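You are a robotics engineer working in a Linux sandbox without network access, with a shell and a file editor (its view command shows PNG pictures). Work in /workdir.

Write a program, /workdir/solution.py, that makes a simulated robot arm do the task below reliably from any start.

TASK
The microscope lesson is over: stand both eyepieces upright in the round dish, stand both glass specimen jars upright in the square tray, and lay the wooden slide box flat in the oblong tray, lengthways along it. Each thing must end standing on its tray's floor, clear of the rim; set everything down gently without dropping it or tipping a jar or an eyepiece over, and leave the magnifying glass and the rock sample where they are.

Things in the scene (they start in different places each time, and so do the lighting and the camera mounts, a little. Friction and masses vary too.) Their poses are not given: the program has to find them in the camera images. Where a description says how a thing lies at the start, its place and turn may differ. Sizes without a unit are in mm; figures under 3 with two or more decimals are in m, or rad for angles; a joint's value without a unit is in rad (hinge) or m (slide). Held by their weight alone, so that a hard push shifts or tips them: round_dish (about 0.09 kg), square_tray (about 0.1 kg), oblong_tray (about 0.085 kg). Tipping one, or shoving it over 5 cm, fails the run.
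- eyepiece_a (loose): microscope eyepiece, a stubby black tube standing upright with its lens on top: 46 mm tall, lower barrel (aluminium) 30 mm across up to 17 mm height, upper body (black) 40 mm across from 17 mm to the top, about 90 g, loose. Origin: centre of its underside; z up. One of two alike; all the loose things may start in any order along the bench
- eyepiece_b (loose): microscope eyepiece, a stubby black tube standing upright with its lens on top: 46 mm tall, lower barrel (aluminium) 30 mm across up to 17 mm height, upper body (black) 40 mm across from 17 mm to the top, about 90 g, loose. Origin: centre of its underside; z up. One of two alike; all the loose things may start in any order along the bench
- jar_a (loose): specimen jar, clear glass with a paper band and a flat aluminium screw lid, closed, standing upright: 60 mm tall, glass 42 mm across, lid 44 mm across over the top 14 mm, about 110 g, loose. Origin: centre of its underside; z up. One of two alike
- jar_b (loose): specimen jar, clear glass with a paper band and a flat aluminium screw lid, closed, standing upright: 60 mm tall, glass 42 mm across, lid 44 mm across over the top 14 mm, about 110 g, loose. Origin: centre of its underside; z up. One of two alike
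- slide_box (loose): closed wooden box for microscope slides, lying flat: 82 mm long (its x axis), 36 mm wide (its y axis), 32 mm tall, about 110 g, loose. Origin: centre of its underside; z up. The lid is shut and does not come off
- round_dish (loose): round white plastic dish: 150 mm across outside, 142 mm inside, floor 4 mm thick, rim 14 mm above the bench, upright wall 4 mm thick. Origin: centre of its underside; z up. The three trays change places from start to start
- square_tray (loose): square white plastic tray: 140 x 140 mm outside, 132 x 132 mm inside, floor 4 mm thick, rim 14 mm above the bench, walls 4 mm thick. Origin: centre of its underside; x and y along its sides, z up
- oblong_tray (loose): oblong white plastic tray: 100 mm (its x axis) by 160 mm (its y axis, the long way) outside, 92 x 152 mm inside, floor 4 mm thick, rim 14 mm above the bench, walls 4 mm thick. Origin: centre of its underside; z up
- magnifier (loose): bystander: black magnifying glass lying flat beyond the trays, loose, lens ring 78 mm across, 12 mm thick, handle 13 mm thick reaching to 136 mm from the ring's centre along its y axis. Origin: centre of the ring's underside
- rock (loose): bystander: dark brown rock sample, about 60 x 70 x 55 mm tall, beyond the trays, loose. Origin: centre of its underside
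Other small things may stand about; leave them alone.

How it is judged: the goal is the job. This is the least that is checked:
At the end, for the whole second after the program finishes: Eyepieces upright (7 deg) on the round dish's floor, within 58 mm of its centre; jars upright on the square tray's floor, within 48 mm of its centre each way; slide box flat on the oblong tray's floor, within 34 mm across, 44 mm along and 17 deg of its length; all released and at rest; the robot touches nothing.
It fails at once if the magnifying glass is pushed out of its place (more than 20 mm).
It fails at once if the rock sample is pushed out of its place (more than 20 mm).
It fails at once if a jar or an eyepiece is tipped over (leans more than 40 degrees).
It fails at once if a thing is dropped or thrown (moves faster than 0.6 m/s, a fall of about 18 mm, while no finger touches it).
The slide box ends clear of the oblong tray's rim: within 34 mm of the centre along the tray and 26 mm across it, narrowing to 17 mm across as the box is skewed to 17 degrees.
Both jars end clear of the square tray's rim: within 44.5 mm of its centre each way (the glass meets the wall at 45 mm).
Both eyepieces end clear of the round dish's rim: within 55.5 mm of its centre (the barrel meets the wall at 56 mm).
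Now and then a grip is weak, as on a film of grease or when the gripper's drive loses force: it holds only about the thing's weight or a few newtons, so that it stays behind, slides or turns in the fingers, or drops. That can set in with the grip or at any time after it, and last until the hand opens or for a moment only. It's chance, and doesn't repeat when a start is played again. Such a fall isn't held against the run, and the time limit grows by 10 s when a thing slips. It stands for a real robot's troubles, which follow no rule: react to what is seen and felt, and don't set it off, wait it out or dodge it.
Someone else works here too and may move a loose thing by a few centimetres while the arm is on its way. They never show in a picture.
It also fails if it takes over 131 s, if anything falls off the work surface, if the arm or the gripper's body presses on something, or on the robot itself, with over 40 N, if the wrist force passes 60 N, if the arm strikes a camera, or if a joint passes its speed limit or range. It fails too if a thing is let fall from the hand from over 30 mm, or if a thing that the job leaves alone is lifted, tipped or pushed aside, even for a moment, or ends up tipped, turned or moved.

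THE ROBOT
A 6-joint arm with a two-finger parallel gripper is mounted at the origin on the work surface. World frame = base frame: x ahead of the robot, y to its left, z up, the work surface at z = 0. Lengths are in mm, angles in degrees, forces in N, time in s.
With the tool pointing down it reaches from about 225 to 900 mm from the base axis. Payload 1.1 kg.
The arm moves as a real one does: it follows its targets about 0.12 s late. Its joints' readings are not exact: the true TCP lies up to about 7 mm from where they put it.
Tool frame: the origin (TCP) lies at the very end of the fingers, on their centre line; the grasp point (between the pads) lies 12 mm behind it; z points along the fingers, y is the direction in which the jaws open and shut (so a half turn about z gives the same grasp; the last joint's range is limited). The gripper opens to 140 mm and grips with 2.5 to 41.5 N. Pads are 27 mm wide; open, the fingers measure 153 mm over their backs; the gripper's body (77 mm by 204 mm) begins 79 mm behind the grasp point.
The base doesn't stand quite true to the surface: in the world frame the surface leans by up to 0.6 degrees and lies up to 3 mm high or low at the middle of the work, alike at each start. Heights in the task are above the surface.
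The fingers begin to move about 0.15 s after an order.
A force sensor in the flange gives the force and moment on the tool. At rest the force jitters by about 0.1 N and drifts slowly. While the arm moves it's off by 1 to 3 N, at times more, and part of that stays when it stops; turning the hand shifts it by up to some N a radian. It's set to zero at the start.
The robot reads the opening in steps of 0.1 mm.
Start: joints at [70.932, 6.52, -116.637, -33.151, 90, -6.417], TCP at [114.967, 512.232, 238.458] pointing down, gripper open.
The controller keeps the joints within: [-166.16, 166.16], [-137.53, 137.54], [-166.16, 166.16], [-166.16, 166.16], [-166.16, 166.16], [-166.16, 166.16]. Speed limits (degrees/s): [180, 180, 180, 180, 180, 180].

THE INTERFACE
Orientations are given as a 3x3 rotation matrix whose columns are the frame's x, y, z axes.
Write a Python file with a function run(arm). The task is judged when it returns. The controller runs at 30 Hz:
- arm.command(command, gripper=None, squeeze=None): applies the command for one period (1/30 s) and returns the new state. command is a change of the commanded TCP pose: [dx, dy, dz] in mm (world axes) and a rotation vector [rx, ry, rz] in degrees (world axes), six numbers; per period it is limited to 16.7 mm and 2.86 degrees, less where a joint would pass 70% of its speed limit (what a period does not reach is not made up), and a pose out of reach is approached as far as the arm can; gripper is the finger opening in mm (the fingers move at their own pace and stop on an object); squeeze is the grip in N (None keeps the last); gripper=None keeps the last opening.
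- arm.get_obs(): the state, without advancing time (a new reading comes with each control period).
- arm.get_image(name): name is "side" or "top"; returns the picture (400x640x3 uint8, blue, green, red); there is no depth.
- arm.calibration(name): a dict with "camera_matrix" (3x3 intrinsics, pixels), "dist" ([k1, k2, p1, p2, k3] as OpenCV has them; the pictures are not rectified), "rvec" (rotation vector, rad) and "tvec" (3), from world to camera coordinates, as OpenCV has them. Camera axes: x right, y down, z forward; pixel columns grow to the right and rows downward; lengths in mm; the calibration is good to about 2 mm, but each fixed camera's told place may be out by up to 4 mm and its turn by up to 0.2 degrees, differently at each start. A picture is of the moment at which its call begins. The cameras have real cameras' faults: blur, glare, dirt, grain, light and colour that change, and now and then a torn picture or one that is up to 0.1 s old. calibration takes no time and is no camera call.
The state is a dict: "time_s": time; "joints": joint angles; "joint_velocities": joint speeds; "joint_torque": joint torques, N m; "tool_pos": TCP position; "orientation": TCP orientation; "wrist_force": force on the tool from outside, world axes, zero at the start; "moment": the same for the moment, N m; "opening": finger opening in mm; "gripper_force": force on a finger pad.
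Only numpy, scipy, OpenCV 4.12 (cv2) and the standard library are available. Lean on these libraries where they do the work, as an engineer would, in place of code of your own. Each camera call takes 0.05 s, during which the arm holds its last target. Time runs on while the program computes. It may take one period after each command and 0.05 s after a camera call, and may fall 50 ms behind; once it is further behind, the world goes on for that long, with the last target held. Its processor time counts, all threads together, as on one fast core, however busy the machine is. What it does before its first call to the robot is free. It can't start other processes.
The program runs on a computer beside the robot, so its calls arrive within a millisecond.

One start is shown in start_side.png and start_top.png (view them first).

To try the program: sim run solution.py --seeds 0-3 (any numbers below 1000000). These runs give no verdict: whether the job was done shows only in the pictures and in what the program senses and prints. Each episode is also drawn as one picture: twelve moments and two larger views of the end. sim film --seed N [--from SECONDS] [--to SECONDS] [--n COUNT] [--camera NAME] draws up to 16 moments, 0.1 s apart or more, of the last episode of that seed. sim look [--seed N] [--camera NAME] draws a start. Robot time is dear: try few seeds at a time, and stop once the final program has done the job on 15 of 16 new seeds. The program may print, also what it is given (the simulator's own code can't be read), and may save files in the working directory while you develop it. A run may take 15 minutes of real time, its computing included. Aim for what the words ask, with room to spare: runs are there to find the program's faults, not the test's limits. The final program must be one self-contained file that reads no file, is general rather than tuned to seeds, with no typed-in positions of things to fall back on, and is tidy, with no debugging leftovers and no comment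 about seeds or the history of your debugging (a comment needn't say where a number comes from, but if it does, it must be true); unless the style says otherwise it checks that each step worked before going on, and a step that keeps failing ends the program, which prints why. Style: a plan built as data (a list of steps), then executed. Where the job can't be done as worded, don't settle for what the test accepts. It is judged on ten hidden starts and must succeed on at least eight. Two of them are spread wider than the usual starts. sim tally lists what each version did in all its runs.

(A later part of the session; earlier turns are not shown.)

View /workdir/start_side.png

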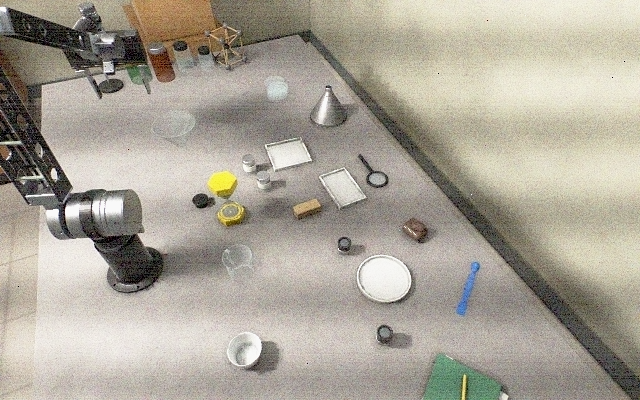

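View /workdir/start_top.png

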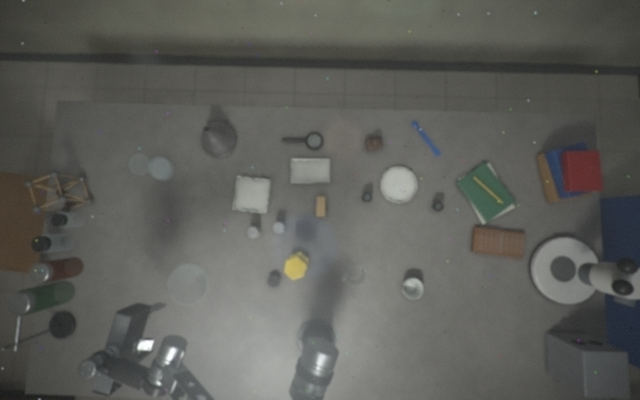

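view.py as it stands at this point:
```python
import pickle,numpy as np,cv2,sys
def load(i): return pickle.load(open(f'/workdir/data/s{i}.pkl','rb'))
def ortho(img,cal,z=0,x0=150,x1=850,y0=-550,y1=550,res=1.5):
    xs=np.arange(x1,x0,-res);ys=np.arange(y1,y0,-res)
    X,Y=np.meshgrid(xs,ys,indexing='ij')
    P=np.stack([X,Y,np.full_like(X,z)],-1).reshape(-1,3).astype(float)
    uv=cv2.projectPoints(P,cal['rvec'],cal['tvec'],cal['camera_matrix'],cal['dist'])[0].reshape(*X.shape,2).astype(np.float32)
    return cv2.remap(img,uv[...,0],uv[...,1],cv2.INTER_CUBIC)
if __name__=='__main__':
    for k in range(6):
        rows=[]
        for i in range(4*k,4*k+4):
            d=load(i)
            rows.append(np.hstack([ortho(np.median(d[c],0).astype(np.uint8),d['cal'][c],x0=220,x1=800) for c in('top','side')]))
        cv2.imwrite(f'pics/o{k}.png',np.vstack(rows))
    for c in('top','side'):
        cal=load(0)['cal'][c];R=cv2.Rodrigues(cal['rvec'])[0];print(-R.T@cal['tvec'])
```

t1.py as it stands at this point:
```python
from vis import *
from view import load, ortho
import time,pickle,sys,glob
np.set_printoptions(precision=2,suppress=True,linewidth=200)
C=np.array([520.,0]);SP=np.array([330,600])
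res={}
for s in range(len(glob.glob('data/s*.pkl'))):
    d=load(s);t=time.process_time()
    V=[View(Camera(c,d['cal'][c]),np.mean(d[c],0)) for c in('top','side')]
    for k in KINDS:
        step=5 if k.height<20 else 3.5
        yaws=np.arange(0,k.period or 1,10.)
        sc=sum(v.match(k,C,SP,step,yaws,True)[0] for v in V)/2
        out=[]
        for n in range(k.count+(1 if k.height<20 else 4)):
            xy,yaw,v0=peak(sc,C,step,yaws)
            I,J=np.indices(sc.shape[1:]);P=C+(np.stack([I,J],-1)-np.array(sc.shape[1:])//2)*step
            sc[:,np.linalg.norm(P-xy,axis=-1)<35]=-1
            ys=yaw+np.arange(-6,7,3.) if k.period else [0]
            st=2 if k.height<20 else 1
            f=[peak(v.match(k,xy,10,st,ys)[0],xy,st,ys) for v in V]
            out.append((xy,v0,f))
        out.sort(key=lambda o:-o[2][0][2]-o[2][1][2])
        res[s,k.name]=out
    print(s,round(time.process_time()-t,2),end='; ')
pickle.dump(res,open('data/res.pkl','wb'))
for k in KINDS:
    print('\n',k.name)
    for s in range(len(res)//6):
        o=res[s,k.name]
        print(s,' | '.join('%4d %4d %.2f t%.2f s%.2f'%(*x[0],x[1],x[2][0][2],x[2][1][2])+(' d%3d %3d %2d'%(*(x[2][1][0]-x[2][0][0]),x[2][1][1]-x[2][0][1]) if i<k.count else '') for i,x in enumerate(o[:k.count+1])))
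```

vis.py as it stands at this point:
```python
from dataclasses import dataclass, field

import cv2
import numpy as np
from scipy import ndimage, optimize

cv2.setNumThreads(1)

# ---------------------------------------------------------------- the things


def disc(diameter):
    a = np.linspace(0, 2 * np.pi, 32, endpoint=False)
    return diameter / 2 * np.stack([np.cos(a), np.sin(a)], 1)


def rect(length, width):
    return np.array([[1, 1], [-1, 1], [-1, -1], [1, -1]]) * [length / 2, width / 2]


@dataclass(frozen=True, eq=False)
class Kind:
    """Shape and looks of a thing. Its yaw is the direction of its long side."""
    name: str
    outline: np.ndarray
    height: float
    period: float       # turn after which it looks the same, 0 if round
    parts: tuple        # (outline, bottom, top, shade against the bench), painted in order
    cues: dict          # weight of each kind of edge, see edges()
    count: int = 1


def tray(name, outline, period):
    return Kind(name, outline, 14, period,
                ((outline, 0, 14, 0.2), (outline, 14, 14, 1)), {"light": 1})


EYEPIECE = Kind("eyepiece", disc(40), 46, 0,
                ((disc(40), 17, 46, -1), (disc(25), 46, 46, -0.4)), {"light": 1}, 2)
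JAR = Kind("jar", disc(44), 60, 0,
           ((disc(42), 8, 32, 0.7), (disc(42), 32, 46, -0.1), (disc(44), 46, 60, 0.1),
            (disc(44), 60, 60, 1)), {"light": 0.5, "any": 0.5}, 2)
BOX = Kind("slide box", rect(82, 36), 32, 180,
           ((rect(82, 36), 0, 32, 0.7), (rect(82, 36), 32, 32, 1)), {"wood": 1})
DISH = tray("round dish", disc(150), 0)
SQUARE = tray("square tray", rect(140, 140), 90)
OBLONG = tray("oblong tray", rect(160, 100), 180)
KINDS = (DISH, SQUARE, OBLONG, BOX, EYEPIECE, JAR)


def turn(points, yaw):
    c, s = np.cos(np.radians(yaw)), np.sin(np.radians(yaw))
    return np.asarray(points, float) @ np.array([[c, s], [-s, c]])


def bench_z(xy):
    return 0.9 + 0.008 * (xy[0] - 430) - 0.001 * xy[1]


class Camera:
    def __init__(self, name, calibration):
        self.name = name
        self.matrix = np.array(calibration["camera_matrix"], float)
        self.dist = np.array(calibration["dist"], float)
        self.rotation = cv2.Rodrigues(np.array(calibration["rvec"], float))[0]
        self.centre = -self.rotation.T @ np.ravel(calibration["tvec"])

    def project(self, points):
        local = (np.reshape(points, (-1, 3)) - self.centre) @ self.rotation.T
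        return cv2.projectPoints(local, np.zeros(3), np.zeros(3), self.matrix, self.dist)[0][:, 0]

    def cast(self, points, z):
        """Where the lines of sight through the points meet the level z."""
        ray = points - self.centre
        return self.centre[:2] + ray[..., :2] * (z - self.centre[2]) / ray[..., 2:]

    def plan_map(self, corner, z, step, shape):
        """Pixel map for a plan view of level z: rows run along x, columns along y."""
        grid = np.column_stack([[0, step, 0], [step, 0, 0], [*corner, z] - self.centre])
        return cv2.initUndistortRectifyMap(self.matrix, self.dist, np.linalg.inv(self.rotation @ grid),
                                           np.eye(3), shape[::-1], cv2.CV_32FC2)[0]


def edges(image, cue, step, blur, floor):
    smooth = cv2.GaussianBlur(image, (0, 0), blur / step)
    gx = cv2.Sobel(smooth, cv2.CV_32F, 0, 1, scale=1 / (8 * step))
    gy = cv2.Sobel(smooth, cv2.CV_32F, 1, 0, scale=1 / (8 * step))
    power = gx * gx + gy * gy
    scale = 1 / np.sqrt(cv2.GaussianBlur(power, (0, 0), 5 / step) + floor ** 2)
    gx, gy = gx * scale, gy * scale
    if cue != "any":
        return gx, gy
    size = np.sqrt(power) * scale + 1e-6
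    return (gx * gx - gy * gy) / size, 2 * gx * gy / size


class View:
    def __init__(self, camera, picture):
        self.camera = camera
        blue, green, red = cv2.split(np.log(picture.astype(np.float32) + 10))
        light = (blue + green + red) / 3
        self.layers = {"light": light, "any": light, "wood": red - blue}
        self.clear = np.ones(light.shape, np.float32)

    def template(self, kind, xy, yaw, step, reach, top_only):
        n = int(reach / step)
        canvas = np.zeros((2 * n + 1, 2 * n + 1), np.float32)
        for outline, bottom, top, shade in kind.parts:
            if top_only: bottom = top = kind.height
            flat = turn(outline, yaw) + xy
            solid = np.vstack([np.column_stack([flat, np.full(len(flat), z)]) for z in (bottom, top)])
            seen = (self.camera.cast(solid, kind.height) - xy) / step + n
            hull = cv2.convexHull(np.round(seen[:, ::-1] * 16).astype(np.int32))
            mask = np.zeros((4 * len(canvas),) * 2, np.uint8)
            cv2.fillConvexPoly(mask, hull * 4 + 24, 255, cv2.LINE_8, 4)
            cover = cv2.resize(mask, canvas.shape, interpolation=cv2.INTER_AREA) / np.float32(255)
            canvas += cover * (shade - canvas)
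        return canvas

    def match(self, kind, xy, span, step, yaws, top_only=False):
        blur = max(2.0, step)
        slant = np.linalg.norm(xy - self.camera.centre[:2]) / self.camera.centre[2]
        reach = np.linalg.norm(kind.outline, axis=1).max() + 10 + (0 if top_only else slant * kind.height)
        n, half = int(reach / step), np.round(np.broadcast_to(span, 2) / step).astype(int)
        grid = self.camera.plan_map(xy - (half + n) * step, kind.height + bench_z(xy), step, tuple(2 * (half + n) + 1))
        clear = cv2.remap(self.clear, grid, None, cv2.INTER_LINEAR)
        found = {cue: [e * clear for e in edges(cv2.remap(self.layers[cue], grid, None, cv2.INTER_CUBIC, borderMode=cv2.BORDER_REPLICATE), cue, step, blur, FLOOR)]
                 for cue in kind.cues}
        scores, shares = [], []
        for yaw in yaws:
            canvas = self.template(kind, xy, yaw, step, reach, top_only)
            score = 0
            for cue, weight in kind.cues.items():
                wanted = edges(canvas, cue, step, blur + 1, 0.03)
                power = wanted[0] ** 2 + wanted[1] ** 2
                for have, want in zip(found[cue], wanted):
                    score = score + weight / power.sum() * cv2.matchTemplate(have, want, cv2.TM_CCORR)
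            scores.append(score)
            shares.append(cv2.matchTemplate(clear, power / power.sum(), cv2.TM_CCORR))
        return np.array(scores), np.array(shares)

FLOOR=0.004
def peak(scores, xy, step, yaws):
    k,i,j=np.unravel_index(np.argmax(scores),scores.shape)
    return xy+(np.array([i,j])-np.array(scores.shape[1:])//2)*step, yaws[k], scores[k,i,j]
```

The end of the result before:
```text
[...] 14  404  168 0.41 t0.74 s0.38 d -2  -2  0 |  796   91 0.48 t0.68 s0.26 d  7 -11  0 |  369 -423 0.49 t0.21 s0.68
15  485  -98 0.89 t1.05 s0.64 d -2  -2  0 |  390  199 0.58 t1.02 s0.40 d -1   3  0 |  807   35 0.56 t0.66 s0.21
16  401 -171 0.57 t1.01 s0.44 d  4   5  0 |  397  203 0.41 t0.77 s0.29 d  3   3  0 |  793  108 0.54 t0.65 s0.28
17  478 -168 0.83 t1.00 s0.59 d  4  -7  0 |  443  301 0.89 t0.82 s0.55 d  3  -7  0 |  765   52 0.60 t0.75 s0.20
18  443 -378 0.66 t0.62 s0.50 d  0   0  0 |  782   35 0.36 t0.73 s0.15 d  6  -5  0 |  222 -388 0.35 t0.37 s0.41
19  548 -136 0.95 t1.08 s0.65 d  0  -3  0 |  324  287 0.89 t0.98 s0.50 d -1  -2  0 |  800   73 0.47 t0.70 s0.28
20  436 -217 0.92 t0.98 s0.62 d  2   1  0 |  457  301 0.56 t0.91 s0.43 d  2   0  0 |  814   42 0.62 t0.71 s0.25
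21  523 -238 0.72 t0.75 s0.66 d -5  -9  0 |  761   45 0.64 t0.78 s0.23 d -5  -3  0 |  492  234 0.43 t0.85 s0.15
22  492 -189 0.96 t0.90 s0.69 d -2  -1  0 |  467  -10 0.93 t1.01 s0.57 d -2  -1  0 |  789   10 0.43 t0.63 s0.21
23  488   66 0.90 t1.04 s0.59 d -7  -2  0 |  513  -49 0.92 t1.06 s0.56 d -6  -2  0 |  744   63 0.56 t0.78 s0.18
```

```bash
cd /workdir; cat > t2.py <<'E'
from vis import *
from view import load
import pickle
res=pickle.load(open('data/res.pkl','rb'))
fix={12:[(530,-133),(392,478)],14:[(404,168),(369,-423)],18:[(443,-378),(420,438)],21:[(523,-238),(492,234)]}
T=[]
for s in range(24):
    d=load(s)
    for xy in fix.get(s,[o[0] for o in res[s,'jar'][:2]]):
        t=[]
        for c in('top','side'):
            cam=Camera(c,d['cal'][c]);im=np.mean(d[c],0).astype(np.float32)
            p=cv2.remap(im,cam.plan_map(np.array(xy)-[60,90],61,1,(120,150)),None,cv2.INTER_CUBIC)
            p=(p-p.min())/(np.ptp(p))*255; t.append(p[::-1,::-1].astype(np.uint8))
        t=np.hstack(t); cv2.putText(t,str(s),(0,12),0,.5,(0,0,255)); T.append(t)
cv2.imwrite('pics/t.png',np.vstack([np.hstack(T[i:i+6]) for i in range(0,48,6)]))
E
python3 t2.py
```

View /workdir/pics/t.png

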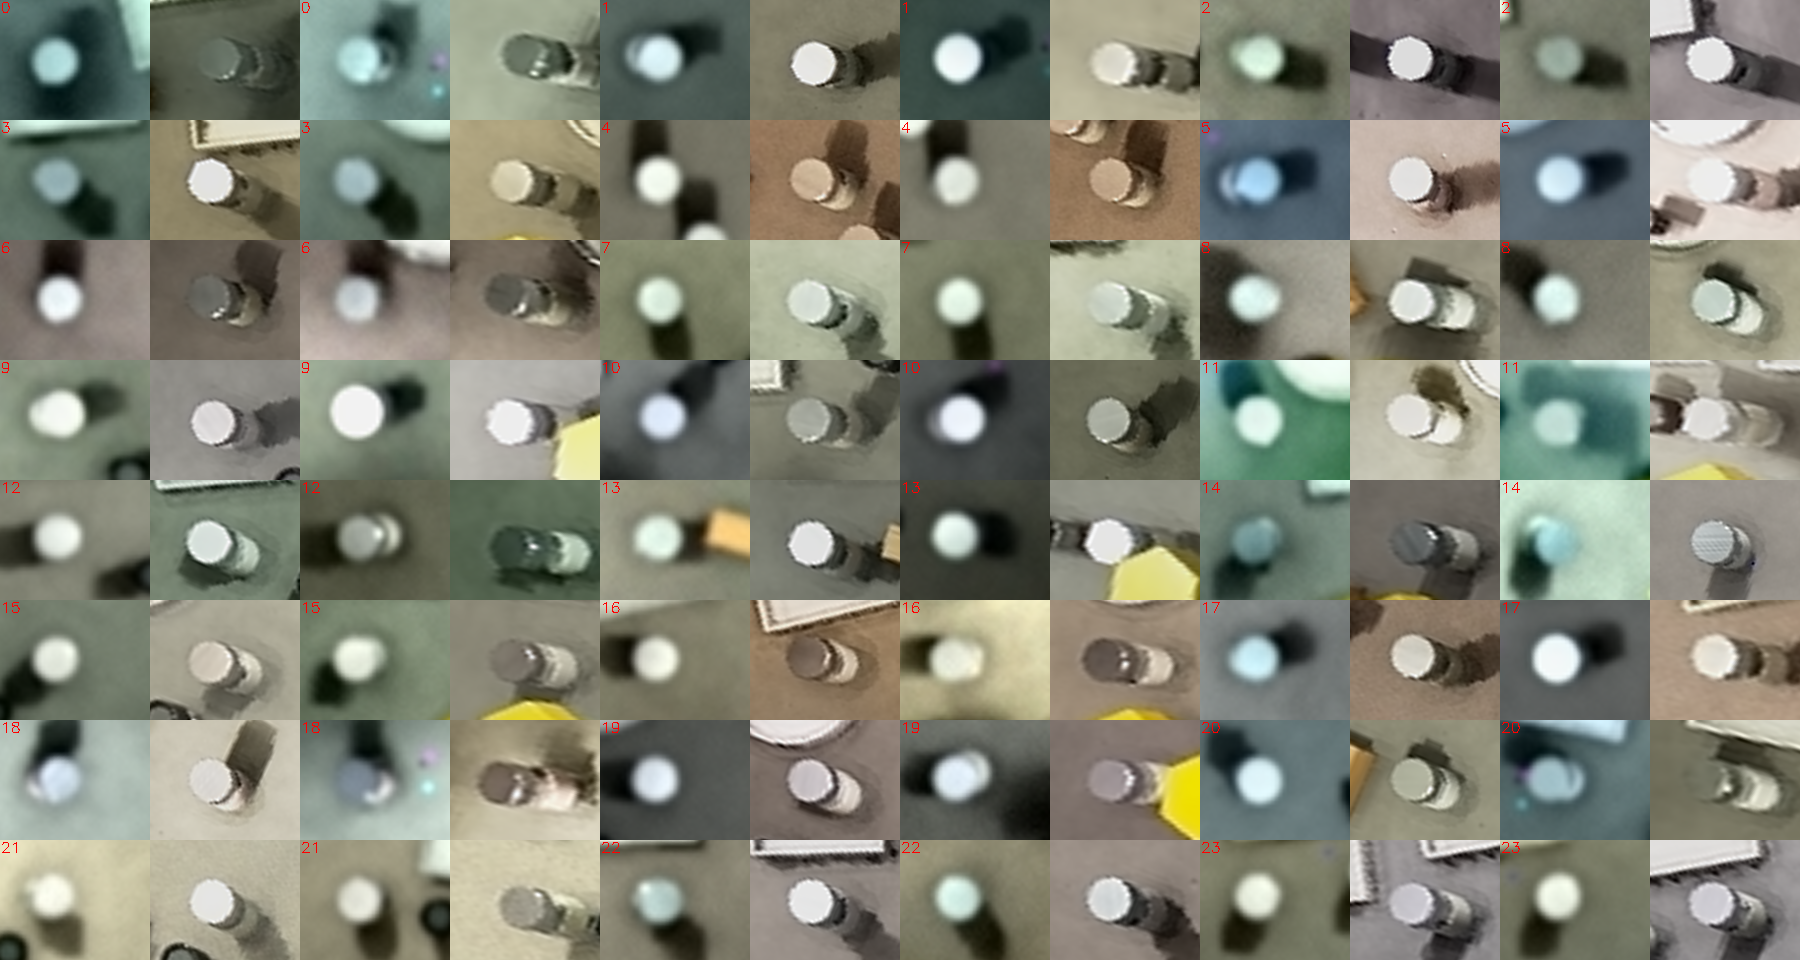

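```bash
cd /workdir; cat > vis.py <<'E'
from dataclasses import dataclass

import cv2
import numpy as np
from scipy import ndimage, optimize
from scipy.spatial.transform import Rotation

cv2.setNumThreads(1)


class StepFailed(Exception):
    """A step's check did not pass; the message says why."""


# ------------------------------------------------------------------ geometry

def disc(diameter):
    angle = np.linspace(0, 2 * np.pi, 32, endpoint=False)
    return diameter / 2 * np.stack([np.cos(angle), np.sin(angle)], 1)


def rect(length, width):
    return np.array([[1, 1], [-1, 1], [-1, -1], [1, -1]]) * [length / 2, width / 2]


def turn(points, yaw):
    c, s = np.cos(np.radians(yaw)), np.sin(np.radians(yaw))
    return np.asarray(points, float) @ np.array([[c, s], [-s, c]])


def prism(outline, bottom, top):
    return np.vstack([np.column_stack([outline, np.full(len(outline), z)]) for z in (bottom, top)])


def wrap(angle, period):
    return (angle + period / 2) % period - period / 2


def bench_z(xy):
    """Height of the bench in the base frame, which does not stand quite true to it."""
    return 0.9 + 0.008 * (xy[0] - 430) - 0.001 * xy[1]


# ---------------------------------------------------------------- the things

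@dataclass(frozen=True, eq=False)
class Kind:
    """Shape and appearance of a thing. Its yaw is the direction of its long side."""
    name: str
    outline: np.ndarray
    height: float
    period: float       # turn after which it looks the same, 0 if round
    solids: tuple       # (outline, bottom, top), painted in this order
    looks: tuple        # for each way the light may fall, the solids' shades against the bench
    layer: str = "light"
    count: int = 1

    @property
    def radius(self):
        return np.linalg.norm(self.outline, axis=1).max()


def tray_kind(name, outline, period):
    return Kind(name, outline, 14, period, ((outline, 0, 14), (outline, 14, 14)), ((-0.1, 1), (0.8, 1)))


DISH = tray_kind("round dish", disc(150), 0)
SQUARE = tray_kind("square tray", rect(140, 140), 90)
OBLONG = tray_kind("oblong tray", rect(160, 100), 180)
EYEPIECE = Kind("eyepiece", disc(40), 46, 0, ((disc(40), 17, 46), (disc(25), 46, 46)),
                ((-1, -0.3),), count=2)
JAR = Kind("jar", disc(44), 60, 0,
           ((disc(42), 10, 34), (disc(42), 34, 46), (disc(44), 46, 60), (disc(44), 60, 60)),
           ((0.6, -0.1, -0.3, 1), (-0.1, -0.5, -0.4, 1), (0.8, 0, -0.6, -0.5), (0.8, -0.3, -0.6, 0.1)),
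           count=2)
BOX = Kind("slide box", rect(82, 36), 32, 180, ((rect(82, 36), 0, 32), (rect(82, 36), 32, 32)),
           ((1, 1), (1, 0.4)), layer="wood")
MAGNIFIER = Kind("magnifier", disc(78), 12, 0, ((disc(78), 3, 10), (disc(56), 6, 6)), ((-1, 0),))
TRAYS = (DISH, SQUARE, OBLONG)


@dataclass(eq=False)
class Thing:
    kind: Kind
    xy: np.ndarray
    yaw: float = 0.0
    score: float = 0.0


# -------------------------------------------------------------------- vision

class Camera:
    def __init__(self, calibration):
        self.matrix = np.array(calibration["camera_matrix"], float)
        self.dist = np.array(calibration["dist"], float)
        self.rotation = Rotation.from_rotvec(np.ravel(calibration["rvec"])).as_matrix()
        self.centre = -self.rotation.T @ np.ravel(calibration["tvec"])

    def project(self, points):
        local = (np.reshape(points, (-1, 3)) - self.centre) @ self.rotation.T
        return cv2.projectPoints(local, np.zeros(3), np.zeros(3), self.matrix, self.dist)[0][:, 0]

    def cast(self, points, z):
        """Where the lines of sight through the points meet the level z."""
        ray = points - self.centre
        return self.centre[:2] + ray[:, :2] * (z - self.centre[2]) / ray[:, 2:]

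    def plan_map(self, corner, z, step, shape):
        """Pixel map for a plan view of the level z: rows run along x, columns along y."""
        grid = np.column_stack([[0, step, 0], [step, 0, 0], [*corner, z] - self.centre])
        return cv2.initUndistortRectifyMap(self.matrix, self.dist, np.linalg.inv(self.rotation @ grid),
                                           np.eye(3), tuple(shape[::-1]), cv2.CV_32FC2)[0]

    def paint(self, kind, xy, yaw, step, n):
        """A thing as it appears in a plan view of its top: one picture for each of its looks."""
        size = 2 * n + 1
        pictures = np.zeros((len(kind.looks), size, size), np.float32)
        for (outline, bottom, top), shades in zip(kind.solids, np.float32(kind.looks).T):
            seen = (self.cast(prism(turn(outline, yaw) + xy, bottom, top), kind.height) - xy) / step + n
            mask = np.zeros((4 * size, 4 * size), np.uint8)
            hull = cv2.convexHull(np.int32((4 * seen[:, ::-1] + 1.5) * 16))
            cv2.fillConvexPoly(mask, hull, 255, shift=4)
            cover = cv2.resize(mask, (size, size), interpolation=cv2.INTER_AREA) / np.float32(255)
            pictures += cover * (shades[:, None, None] - pictures)
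        return pictures


def edges(image, step, blur, floor):
    """Gradient scaled by the local contrast, so that faint edges count nearly as much as strong ones."""
    smooth = cv2.GaussianBlur(image, (0, 0), blur / step)
    gradient = cv2.merge([cv2.Sobel(smooth, cv2.CV_32F, *d, scale=1 / (8 * step)) for d in ((0, 1), (1, 0))])
    contrast = cv2.GaussianBlur(np.square(gradient).sum(2), (0, 0), 5 / step)
    return gradient / np.sqrt(contrast + floor ** 2)[..., None]


class View:
    """One camera's picture, with the parts that the robot hides left out."""

    def __init__(self, camera, picture, hiding=()):
        self.camera = camera
        blue, green, red = cv2.split(np.log(np.float32(picture) + 10))
        self.layers = {"light": (blue + green + red) / 3, "wood": red - blue}
        self.clear = np.ones(red.shape, np.float32)
        for solid in hiding:
            cv2.fillConvexPoly(self.clear, cv2.convexHull(np.int32(camera.project(solid).round())), 0)

    def match(self, kind, xy, span, step, yaws):
        """Fit of a kind at each [yaw, x, y] around xy, and the share of it that is in sight there."""
        slant = np.linalg.norm(xy - self.camera.centre[:2]) / self.camera.centre[2]
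        n = int((kind.radius + slant * kind.height + 8) / step)
        half = np.round(np.broadcast_to(span, 2) / step).astype(int) + n
        grid = self.camera.plan_map(xy - half * step, kind.height + bench_z(xy), step, 2 * half + 1)
        clear = cv2.remap(self.clear, grid, None, cv2.INTER_LINEAR)
        plan = cv2.remap(self.layers[kind.layer], grid, None, cv2.INTER_CUBIC, borderMode=cv2.BORDER_REPLICATE)
        blur = max(1.5, 0.7 * step)
        found = edges(plan, step, blur, FLOOR) * clear[..., None]
        fits, shares = [], []
        for yaw in yaws:
            models = [edges(p, step, blur + 1, 0.03) for p in self.camera.paint(kind, xy, yaw, step, n)]
            fits.append(np.max([cv2.matchTemplate(found, m / np.square(m).sum(), cv2.TM_CCORR) for m in models], 0))
            weight = np.square(models[0]).sum(2)
            shares.append(cv2.matchTemplate(clear, weight / weight.sum(), cv2.TM_CCORR))
        return np.array(fits), np.array(shares)

FLOOR=0.004

def best_fit(views, kind, xy, span, step, yaws, taken=(), slack=0):
    """The pose near xy that fits best in all the views together, away from the places taken."""
    fits, shares = zip(*(view.match(kind, xy, span, step, yaws) for view in views))
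    fit = sum(ndimage.maximum_filter(f, (1, 2 * slack + 1, 2 * slack + 1)) for f in fits)
    score = fit / np.maximum(sum(shares), 0.8)
    places = xy + (np.moveaxis(np.indices(score.shape[1:]), 0, -1) - np.array(score.shape[1:]) // 2) * step
    for centre, radius in taken:
        score[:, np.linalg.norm(places - centre, axis=-1) < radius] = -1
    k, i, j = np.unravel_index(np.argmax(score), score.shape)
    return Thing(kind, places[i, j], yaws[k], score[k, i, j])


def refine(views, thing, span=8):
    kind = thing.kind
    yaws = thing.yaw + np.arange(-8, 9, 2) if kind.period else [0]
    return best_fit(views, kind, thing.xy, span, 2 if kind in TRAYS else 1.5 if kind.period else 1, yaws)
E
cat >> vis.py <<'E'


def align_cameras(views, things):
    """Shift and turn the cameras, as little as will do, so that they agree on where the things are."""
    cameras = [view.camera for view in views]
    levels = np.array([t.kind.height + bench_z(t.xy) for t in things])
    spread = np.array([[2.0 if t.kind.period or t.kind is DISH else 1.0] for t in things])
    rays = [np.column_stack([[refine([view], t, 12).xy for t in things], levels]) - view.camera.centre
            for view in views]

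    def residuals(change):
        places = []
        for camera, ray, (shift, tilt) in zip(cameras, rays, change.reshape(2, 2, 3)):
            ray, centre = Rotation.from_rotvec(tilt, degrees=True).apply(ray), camera.centre + shift
            places.append(centre[:2] + ray[:, :2] * (levels[:, None] - centre[2]) / ray[:, 2:])
        return np.r_[((places[0] - places[1]) / spread).ravel(), change / np.tile(np.repeat([2.5, 0.12], 3), 2)]

    fit = optimize.least_squares(residuals, np.zeros(12), loss="soft_l1", f_scale=1.5)
    for camera, (shift, tilt) in zip(cameras, fit.x.reshape(2, 2, 3)):
        camera.centre = camera.centre + shift
        camera.rotation = camera.rotation @ Rotation.from_rotvec(tilt, degrees=True).as_matrix().T
    return fit.fun[:-12].reshape(-1,2)*spread


def candidates(views, kind, tile, step, per_tile=1):
    """Likely poses of a kind anywhere within reach on the bench."""
    yaws = np.arange(0, kind.period or 1, 15)
    found = []
    for x in np.arange(230 + tile[0] / 2, 830, tile[0]):
        for y in np.arange(-600 + tile[1] / 2, 600, tile[1]):
            found.append(best_fit(views, kind, np.array([x, y]), np.divide(tile, 2) + step, step, yaws, slack=1))
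    return sorted(found, key=lambda t: -t.score)
E
cat > t1.py <<'E'
from vis import *
from view import load, ortho
import time,pickle,sys,glob
np.set_printoptions(precision=1,suppress=True,linewidth=200)
res={}
N=len(glob.glob('data/s*.pkl'))
for s in range(N):
    d=load(s);t=time.process_time()
    V=[View(Camera(d['cal'][c]),np.mean(d[c],0)) for c in('top','side')]
    tr=[candidates(V,k,(600,1200),6)[0] for k in TRAYS]
    tr=[refine(V,x,10) for x in tr]
    align_cameras(V,tr)
    t1=time.process_time()
    for k,tile,step in ((MAGNIFIER,(600,1200),4),(BOX,(600,300),5),(EYEPIECE,(150,150),3),(JAR,(150,150),3)):
        c=[refine(V,x) for x in candidates(V,k,tile,step)[:6 if k.count>1 else 2]]
        c.sort(key=lambda t:-t.score)
        o=[]
        for x in c:
            if all(np.linalg.norm(x.xy-y[0].xy)>30 for y in o): o.append((x,[refine([v],x) for v in V]))
        res[s,k.name]=o
    print(s,round(t1-t,1),round(time.process_time()-t1,1),[round(float(x.score),2) for x in tr],end='; ')
for k in (MAGNIFIER,BOX,EYEPIECE,JAR):
    print('\n',k.name)
    for s in range(N):
        print(s,' | '.join('%4d %4d %.2f t%.2f s%.2f'%(*x.xy,x.score,f[0].score,f[1].score)+(' d%3d %3d %2d'%(*(f[1].xy-f[0].xy),f[1].yaw-f[0].yaw) if i<k.count else '') for i,(x,f) in enumerate(res[s,k.name][:k.count+2])))
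E
python3 t1.py
```

```text
0 0.6 1.5 [0.64, 0.69, 0.71]; 1 0.6 1.6 [0.69, 0.7, 0.68]; 2 0.6 1.4 [0.84, 0.81, 0.82]; 3 0.6 1.6 [0.75, 0.55, 0.76]; 4 0.6 1.6 [0.87, 0.86, 0.89]; 5 0.6 1.9 [0.83, 0.84, 0.85]; 6 0.7 1.6 [0.75, 0.81, 0.8]; 7 0.8 1.7 [0.79, 0.78, 0.7]; 8 0.7 1.6 [0.77, 0.8, 0.82]; 9 0.6 1.5 [0.64, 0.63, 0.65]; 10 0.6 1.5 [0.85, 0.81, 0.81]; 11 0.6 1.6 [0.73, 0.73, 0.65]; 12 0.7 1.5 [0.77, 0.77, 0.74]; 13 0.9 1.6 [0.76, 0.81, 0.71]; 14 0.6 1.4 [0.68, 0.72, 0.47]; 15 0.6 1.5 [0.81, 0.78, 0.82]; 16 0.6 1.5 [0.89, 0.88, 0.83]; 17 0.6 1.5 [0.65, 0.71, 0.67]; 18 0.6 1.4 [0.83, 0.78, 0.84]; 19 0.6 1.5 [0.87, 0.8, 0.9]; 20 0.6 1.5 [0.9, 0.87, 0.85]; 21 0.6 1.5 [0.6, 0.66, 0.6]; 22 0.6 1.4 [0.82, 0.79, 0.82]; 23 0.6 1.5 [0.73, 0.68, 0.67]; 
 magnifier
0  757   23 0.88 t0.99 s0.79 d  0  -2  0
1  811   50 0.87 t0.98 s0.77 d -1  -1  0
2  803   28 0.86 t0.98 s0.75 d -1   0  0
3  838   69 0.63 t0.95 s0.60 d  0  -1  0
4  817   38 0.91 t1.00 s0.84 d  0  -1  0
5  803   85 0.88 t0.99 s0.78 d  1   0  0
6  773   68 0.88 t0.99 s0.79 d  1  -2  0
7  798   62 0.85 t0.98 s0.74 d  2  -2  0
8  803  109 0.90 t0.98 s0.83 d  0  -1  0
9  753    8 0.89 t0.99 s0.78 d  0  -1  0
10  773   64 0.91 t0.98 s0.87 d  1  -1  0
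11  768   45 0.82 t0.88 s0.80 d -1  -3  0
12  788   73 0.86 t0.97 s0.77 d -1  -1  0
13  764   23 0.87 t0.99 s0.78 d  0  -2  0
14  810   93 0.86 t0.96 s0.78 d  1  -2  0
15  820   32 0.87 t0.98 s0.79 d  0  -2  0
16  809  112 0.89 t0.99 s0.79 d  0  -1  0
17  779   51 0.89 t0.99 s0.81 d  0  -1  0
18  795   39 0.88 t0.97 s0.81 d  0  -2  0
19  813   73 0.89 t0.98 s0.81 d  0  -2  0
20  827   39 0.89 t1.00 s0.80 d  0  -2  0
21  770   44 0.86 t0.99 s0.74 d  0  -2  0
22  804   10 0.80 t0.97 s0.65 d  1  -2  0
23  754   65 0.88 t0.97 s0.81 d  0  -2  0

 slide box
0  401  194 0.91 t0.91 s0.92 d  4   0  2 |  813 -136 0.61 t0.66 s0.59
1  501   68 0.93 t0.95 s0.92 d  0  -1  2 |  793 -178 0.55 t0.64 s0.50
2  393 -482 0.93 t0.89 s1.02 d  4   4 -2 |  300   83 0.55 t0.63 s0.51
3  498  423 0.85 t0.95 s0.79 d  3   0  2 |  299   84 0.48 t0.60 s0.46
4  498  -97 0.76 t0.89 s0.75 d -7   3  2 |  294   80 0.48 t0.58 s0.48
5  503 -205 0.74 t0.90 s0.59 d  1   0 -2 |  290   74 0.53 t0.54 s0.57
6  474 -270 0.84 t0.84 s0.88 d -3   3  2 |  296   83 0.47 t0.52 s0.48
7  385  310 0.87 t0.94 s0.93 d  7   3 -2
8  441  290 0.79 t0.82 s0.80 d -6  -6  2
9  441   22 0.87 t0.97 s0.94 d -1   7  0 |  772 -171 0.59 t0.61 s0.59
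10  464  311 0.85 t0.89 s0.85 d  0   4 -4
11  328 -339 0.69 t0.82 s0.59 d  3   0  4 |  285   72 0.45 t0.47 s0.55
12  543   20 0.94 t1.04 s0.91 d -1  -6  0
13  554 -244 0.88 t0.86 s0.91 d  1  -3  0 |  290   77 0.47 t0.51 s0.54
14  321  304 0.75 t0.94 s0.57 d  0  -3  4
15  368  457 0.88 t0.91 s0.87 d  4   1 -2 |  294   82 0.48 t0.54 s0.51
16  562  416 0.88 t0.90 s0.87 d  1   1  0 |  289   72 0.47 t0.49 s0.51
17  434  177 0.76 t0.87 s0.71 d  0   6  0 |  811 -140 0.56 t0.66 s0.48
18  388 -252 0.90 t0.90 s0.91 d -3   0  2 |  302   92 0.45 t0.61 s0.43
19  511  447 0.86 t0.91 s0.87 d  0   3 -8 |  298   82 0.48 t0.54 s0.54
20  448 -109 0.95 t0.97 s0.97 d  3  -1  2 |  294   74 0.49 t0.55 s0.53
21  517  -83 0.89 t1.01 s0.93 d  6   4  0 |  296   83 0.48 t0.51 s0.48
22  434  336 0.86 t0.88 s0.88 d  3   4  4 |  294   86 0.39 t0.40 s0.48
23  450 -465 0.94 t0.92 s1.01 d  3   1  2 |  293   81 0.50 t0.57 s0.52

 eyepiece
0  528 -250 0.84 t0.98 s0.77 d -1  -3  0 |  225  164 0.43 t0.65 s0.61 d-11  -3  0 |  496  405 0.38 t0.38 s0.45 |  402  153 0.35 t0.36 s0.45
1  404  191 0.73 t0.79 s0.68 d  0  -1  0 |  479  -37 0.71 t0.80 s0.65 d -1  -2  0 |  227  164 0.40 t0.55 s0.38 |  796 -220 0.40 t0.50 s0.44
2  353  287 0.83 t0.87 s0.80 d -1  -1  0 |  571  388 0.79 t0.85 s0.75 d -2  -2  0 |  413 -282 0.48 t0.59 s0.41 |  443 -143 0.47 t0.54 s0.56
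3  501 -479 0.80 t0.87 s0.78 d  2   3  0 |  459 -249 0.73 t0.83 s0.67 d  1   2  0 |  224  159 0.47 t0.70 s0.66 |  753 -151 0.39 t0.42 s0.41
4  398  344 0.76 t0.90 s0.65 d -2  -2  0 |  407  179 0.74 t0.87 s0.65 d -1  -3  0 |  222  160 0.41 t0.59 s0.68 |  448 -283 0.39 t0.60 s0.26
5  452  356 0.76 t0.82 s0.71 d  0   0  0 |  444  -44 0.73 t0.82 s0.64 d  0   0  0 |  761 -205 0.41 t0.39 s0.47 |  316   46 0.41 t0.54 s0.35
6  456   72 0.77 t0.98 s0.62 d  1  -3  0 |  495  353 0.70 t0.80 s0.64 d  1  -2  0 |  268 -394 0.41 t0.43 s0.46 |  225  161 0.37 t0.53 s0.67
7  363 -457 0.80 t0.85 s0.79 d  1  -2  0 |  405 -188 0.79 t0.89 s0.74 d  2  -1  0 |  778 -235 0.37 t0.40 s0.51 |  432  -91 0.34 t0.55 s0.24
8  459  -14 0.78 t0.90 s0.74 d  0  -4  0 |  362 -381 0.77 t0.87 s0.70 d  1  -1  0 |  734  412 0.43 t0.37 s0.50 |  223  159 0.38 t0.46 s0.65
9  385 -314 0.84 t0.92 s0.76 d  1  -2  0 |  471  326 0.74 t0.78 s0.71 d -1  -2  0 |  465 -289 0.37 t0.53 s0.33 |  318   46 0.37 t0.47 s0.43
10  386  261 0.78 t0.89 s0.68 d  0  -1  0 |  524 -114 0.75 t0.85 s0.67 d  0  -2  0 |  823 -177 0.34 t0.41 s0.31 |  314   48 0.31 t0.52 s0.39
11  396 -243 0.75 t0.88 s0.68 d  0  -3  0 |  400  260 0.60 t0.61 s0.62 d -1  -3  0 |  220  160 0.41 t0.26 s0.68 |  829  384 0.36 t0.30 s0.48
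12  492 -232 0.73 t0.87 s0.65 d  0  -3  0 |  474  189 0.63 t0.74 s0.69 d -3  -6  0 |  723 -258 0.47 t0.74 s0.32 |  223  177 0.45 t0.77 s0.26
13  371  350 0.79 t0.84 s0.74 d  0   0  0 |  437 -100 0.76 t0.90 s0.64 d  0  -1  0 |  222  164 0.47 t0.47 s0.53 |  821 -245 0.36 t0.38 s0.42
14  514 -236 0.73 t0.80 s0.70 d -1  -3  0 |  541 -116 0.73 t0.83 s0.72 d  1  -4  0 |  221  174 0.46 t0.73 s0.37 |  784 -201 0.40 t0.58 s0.49
15  529 -367 0.82 t0.90 s0.74 d  0  -1  0 |  429  -33 0.73 t0.83 s0.68 d  0  -3  0 |  222  162 0.47 t0.57 s0.75 |  792 -159 0.40 t0.54 s0.34
16  483 -451 0.86 t0.92 s0.87 d  2  -2  0 |  460   28 0.72 t0.84 s0.72 d  0  -5  0 |  801 -196 0.42 t0.66 s0.28 |  222  155 0.41 t0.42 s0.71
17  450 -486 0.86 t0.94 s0.79 d  0  -2  0 |  527  -40 0.78 t0.88 s0.70 d -1  -2  0 |  224  163 0.42 t0.64 s0.51 |  800 -184 0.37 t0.40 s0.53
18  383  231 0.74 t0.84 s0.67 d -2  -2  0 |  423   47 0.72 t0.99 s0.57 d  0  -4  0 |  485 -386 0.36 t0.55 s0.21 |  317   49 0.36 t0.59 s0.35
19  452 -458 0.79 t0.73 s0.86 d -1   0  0 |  472  -79 0.70 t0.78 s0.70 d -2  -3  0 |  225  161 0.40 t0.59 s0.68 |  831  388 0.40 t0.43 s0.46
20  396 -347 0.77 t0.83 s0.76 d  3  -1  0 |  540   75 0.70 t0.84 s0.73 d -1  -6  0 |  224  172 0.41 t0.72 s0.27 |  732  409 0.41 t0.40 s0.44
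21  467 -194 0.80 t0.91 s0.74 d  1  -3  0 |  470  151 0.74 t0.90 s0.66 d  1  -4  0 |  224  164 0.46 t0.59 s0.66 |  813 -304 0.42 t0.35 s0.50
22  410  179 0.76 t0.86 s0.69 d  1  -2  0 |  416 -348 0.73 t0.80 s0.74 d  2  -2  0 |  220  161 0.44 t0.44 s0.67 |  829  411 0.39 t0.38 s0.45
23  510 -240 0.72 t0.83 s0.72 d  2  -3  0 |  352  415 0.71 t0.85 s0.65 d -1  -4  0 |  221  172 0.47 t0.79 s0.33 |  800 -142 0.38 t0.70 s0.29

 jar
0  425   28 1.73 t3.01 s0.51 d  2   3  0 |  535  -44 0.88 t1.61 s0.20 d  6  -5  0 |  484  437 0.60 t0.80 s0.48 |  581   52 0.46 t0.78 s0.24
1  354 -313 0.90 t1.00 s0.81 d  1   1  0 |  460  431 0.88 t0.92 s0.90 d  1   3  0 |  529  -11 0.71 t1.23 s0.31 |  590  -84 0.59 t0.89 s0.36
2  454 -104 1.70 t2.63 s0.87 d -1   3  0 |  427 -232 0.89 t0.96 s0.83 d  1   1  0 |  494   69 0.85 t1.56 s0.17 |  569  -19 0.60 t1.10 s0.19
3  498 -126 1.45 t2.16 s0.81 d  1   4  0 |  410  191 0.86 t0.97 s0.79 d  1   2  0 |  415  136 0.40 t0.54 s0.28 |  299   61 0.35 t0.52 s0.31
4  480 -108 0.93 t1.89 s0.25 d  6   9  0 |  472 -238 0.80 t1.00 s0.65 d  2  -2  0 |  645  -94 0.51 t0.79 s0.25 |  296   65 0.44 t0.70 s0.31
5  482  234 0.86 t0.96 s0.76 d  0   1  0 |  520 -420 0.80 t0.96 s0.68 d  2  -1  0 |  420  -94 0.57 t0.91 s0.26 |  312   81 0.44 t0.71 s0.20
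6  437 -105 1.77 t3.09 s0.58 d  3   2  0 |  468  208 0.65 t0.94 s0.45 d  4   2  0 |  602   83 0.39 t0.63 s0.20 |  524  113 0.39 t0.64 s0.21
7  476  -76 1.91 t3.09 s0.74 d  1  -1  0 |  472   73 1.74 t2.53 s0.68 d  1   0  0 |  404 -184 0.57 t0.86 s0.31 |  798 -206 0.52 t0.70 s0.47
8  411  154 0.89 t1.03 s0.78 d  2  -2  0 |  545 -152 0.85 t1.03 s0.70 d -1   7  0 |  651  111 0.32 t0.52 s0.18
9  462   27 1.06 t2.20 s0.07 d -8   8  0 |  448 -240 0.85 t0.98 s0.71 d  0   0  0 |  399  -26 0.69 t1.12 s0.28 |  341  285 0.64 t0.66 s0.88
10  451  -54 1.91 t3.10 s0.76 d  2   1  0 |  510 -351 0.81 t0.94 s0.74 d  3  -1  0 |  506  144 0.38 t0.57 s0.26 |  298   70 0.36 t0.49 s0.30
11  417 -102 1.60 t2.58 s0.67 d  2   0  0 |  393  186 0.64 t0.72 s0.57 d  1   2  0 |  782 -223 0.49 t0.68 s0.42 |  759   42 0.42 t0.69 s0.29
12  526   21 1.13 t2.22 s0.12 d  5   5  0 |  532 -134 1.02 t1.51 s0.74 d -1   5  0 |  297   64 0.39 t0.60 s0.35 |  650    9 0.35 t0.53 s0.18
13  551 -152 0.99 t1.23 s0.86 d -1   3  0 |  357  239 0.83 t0.97 s0.72 d  0   2  0 |  525   76 0.58 t0.98 s0.18 |  310   83 0.40 t0.60 s0.24
14  485  -16 0.90 t1.63 s0.20 d  3   1  0 |  529  -10 0.74 t1.40 s0.19 d 10   2  0 |  402  173 0.70 t0.79 s0.65 |  298   66 0.37 t0.60 s0.30
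15  484  -96 1.88 t3.13 s0.75 d  0   3  0 |  390  204 0.84 t1.00 s0.73 d  0   3  0 |  311   79 0.47 t0.83 s0.20 |  483  136 0.46 t0.73 s0.22
16  401 -170 0.84 t1.42 s0.59 d  3   6  0 |  459 -103 0.80 t1.48 s0.16 d  3  -8  0 |  397  212 0.75 t0.79 s0.73 |  298   60 0.42 t0.57 s0.37
17  481 -169 0.97 t1.09 s0.85 d  1   3  0 |  445  301 0.86 t0.84 s0.90 d  1   2  0 |  616  114 0.38 t0.51 s0.31 |  655    1 0.37 t0.63 s0.24
18  525  -97 0.68 t1.20 s0.21 d  0  -7  0 |  444 -379 0.63 t0.73 s0.58 d  0  -2  0 |  637  -56 0.38 t0.57 s0.23 |  265 -136 0.37 t0.55 s0.21
19  549 -137 1.20 t1.76 s0.71 d -2   4  0 |  324  290 0.80 t0.94 s0.66 d -1   1  0 |  509  -94 0.65 t1.20 s0.16 |  804   72 0.47 t0.72 s0.34
20  436 -216 0.84 t1.00 s0.73 d  3   1  0 |  512   20 0.62 t0.99 s0.29 d  5   2  0 |  462 -117 0.60 t1.08 s0.12 |  636   18 0.44 t0.75 s0.20
21  515 -101 0.89 t1.91 s0.24 d  7   8  0 |  524 -235 0.83 t0.87 s0.86 d  2  -2  0 |  488  230 0.71 t0.99 s0.44 |  472  104 0.70 t1.24 s0.28
22  468   -9 1.96 t3.16 s0.80 d  2   0  0 |  491 -190 0.88 t0.93 s0.85 d  1  -3  0 |  782   12 0.43 t0.79 s0.26 |  573 -113 0.42 t0.61 s0.24
23  489   69 1.94 t3.14 s0.71 d  0   0  0 |  513  -48 1.85 t3.06 s0.64 d  1   0  0 |  796 -142 0.55 t0.78 s0.43 |  574   76 0.47 t0.79 s0.21
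```

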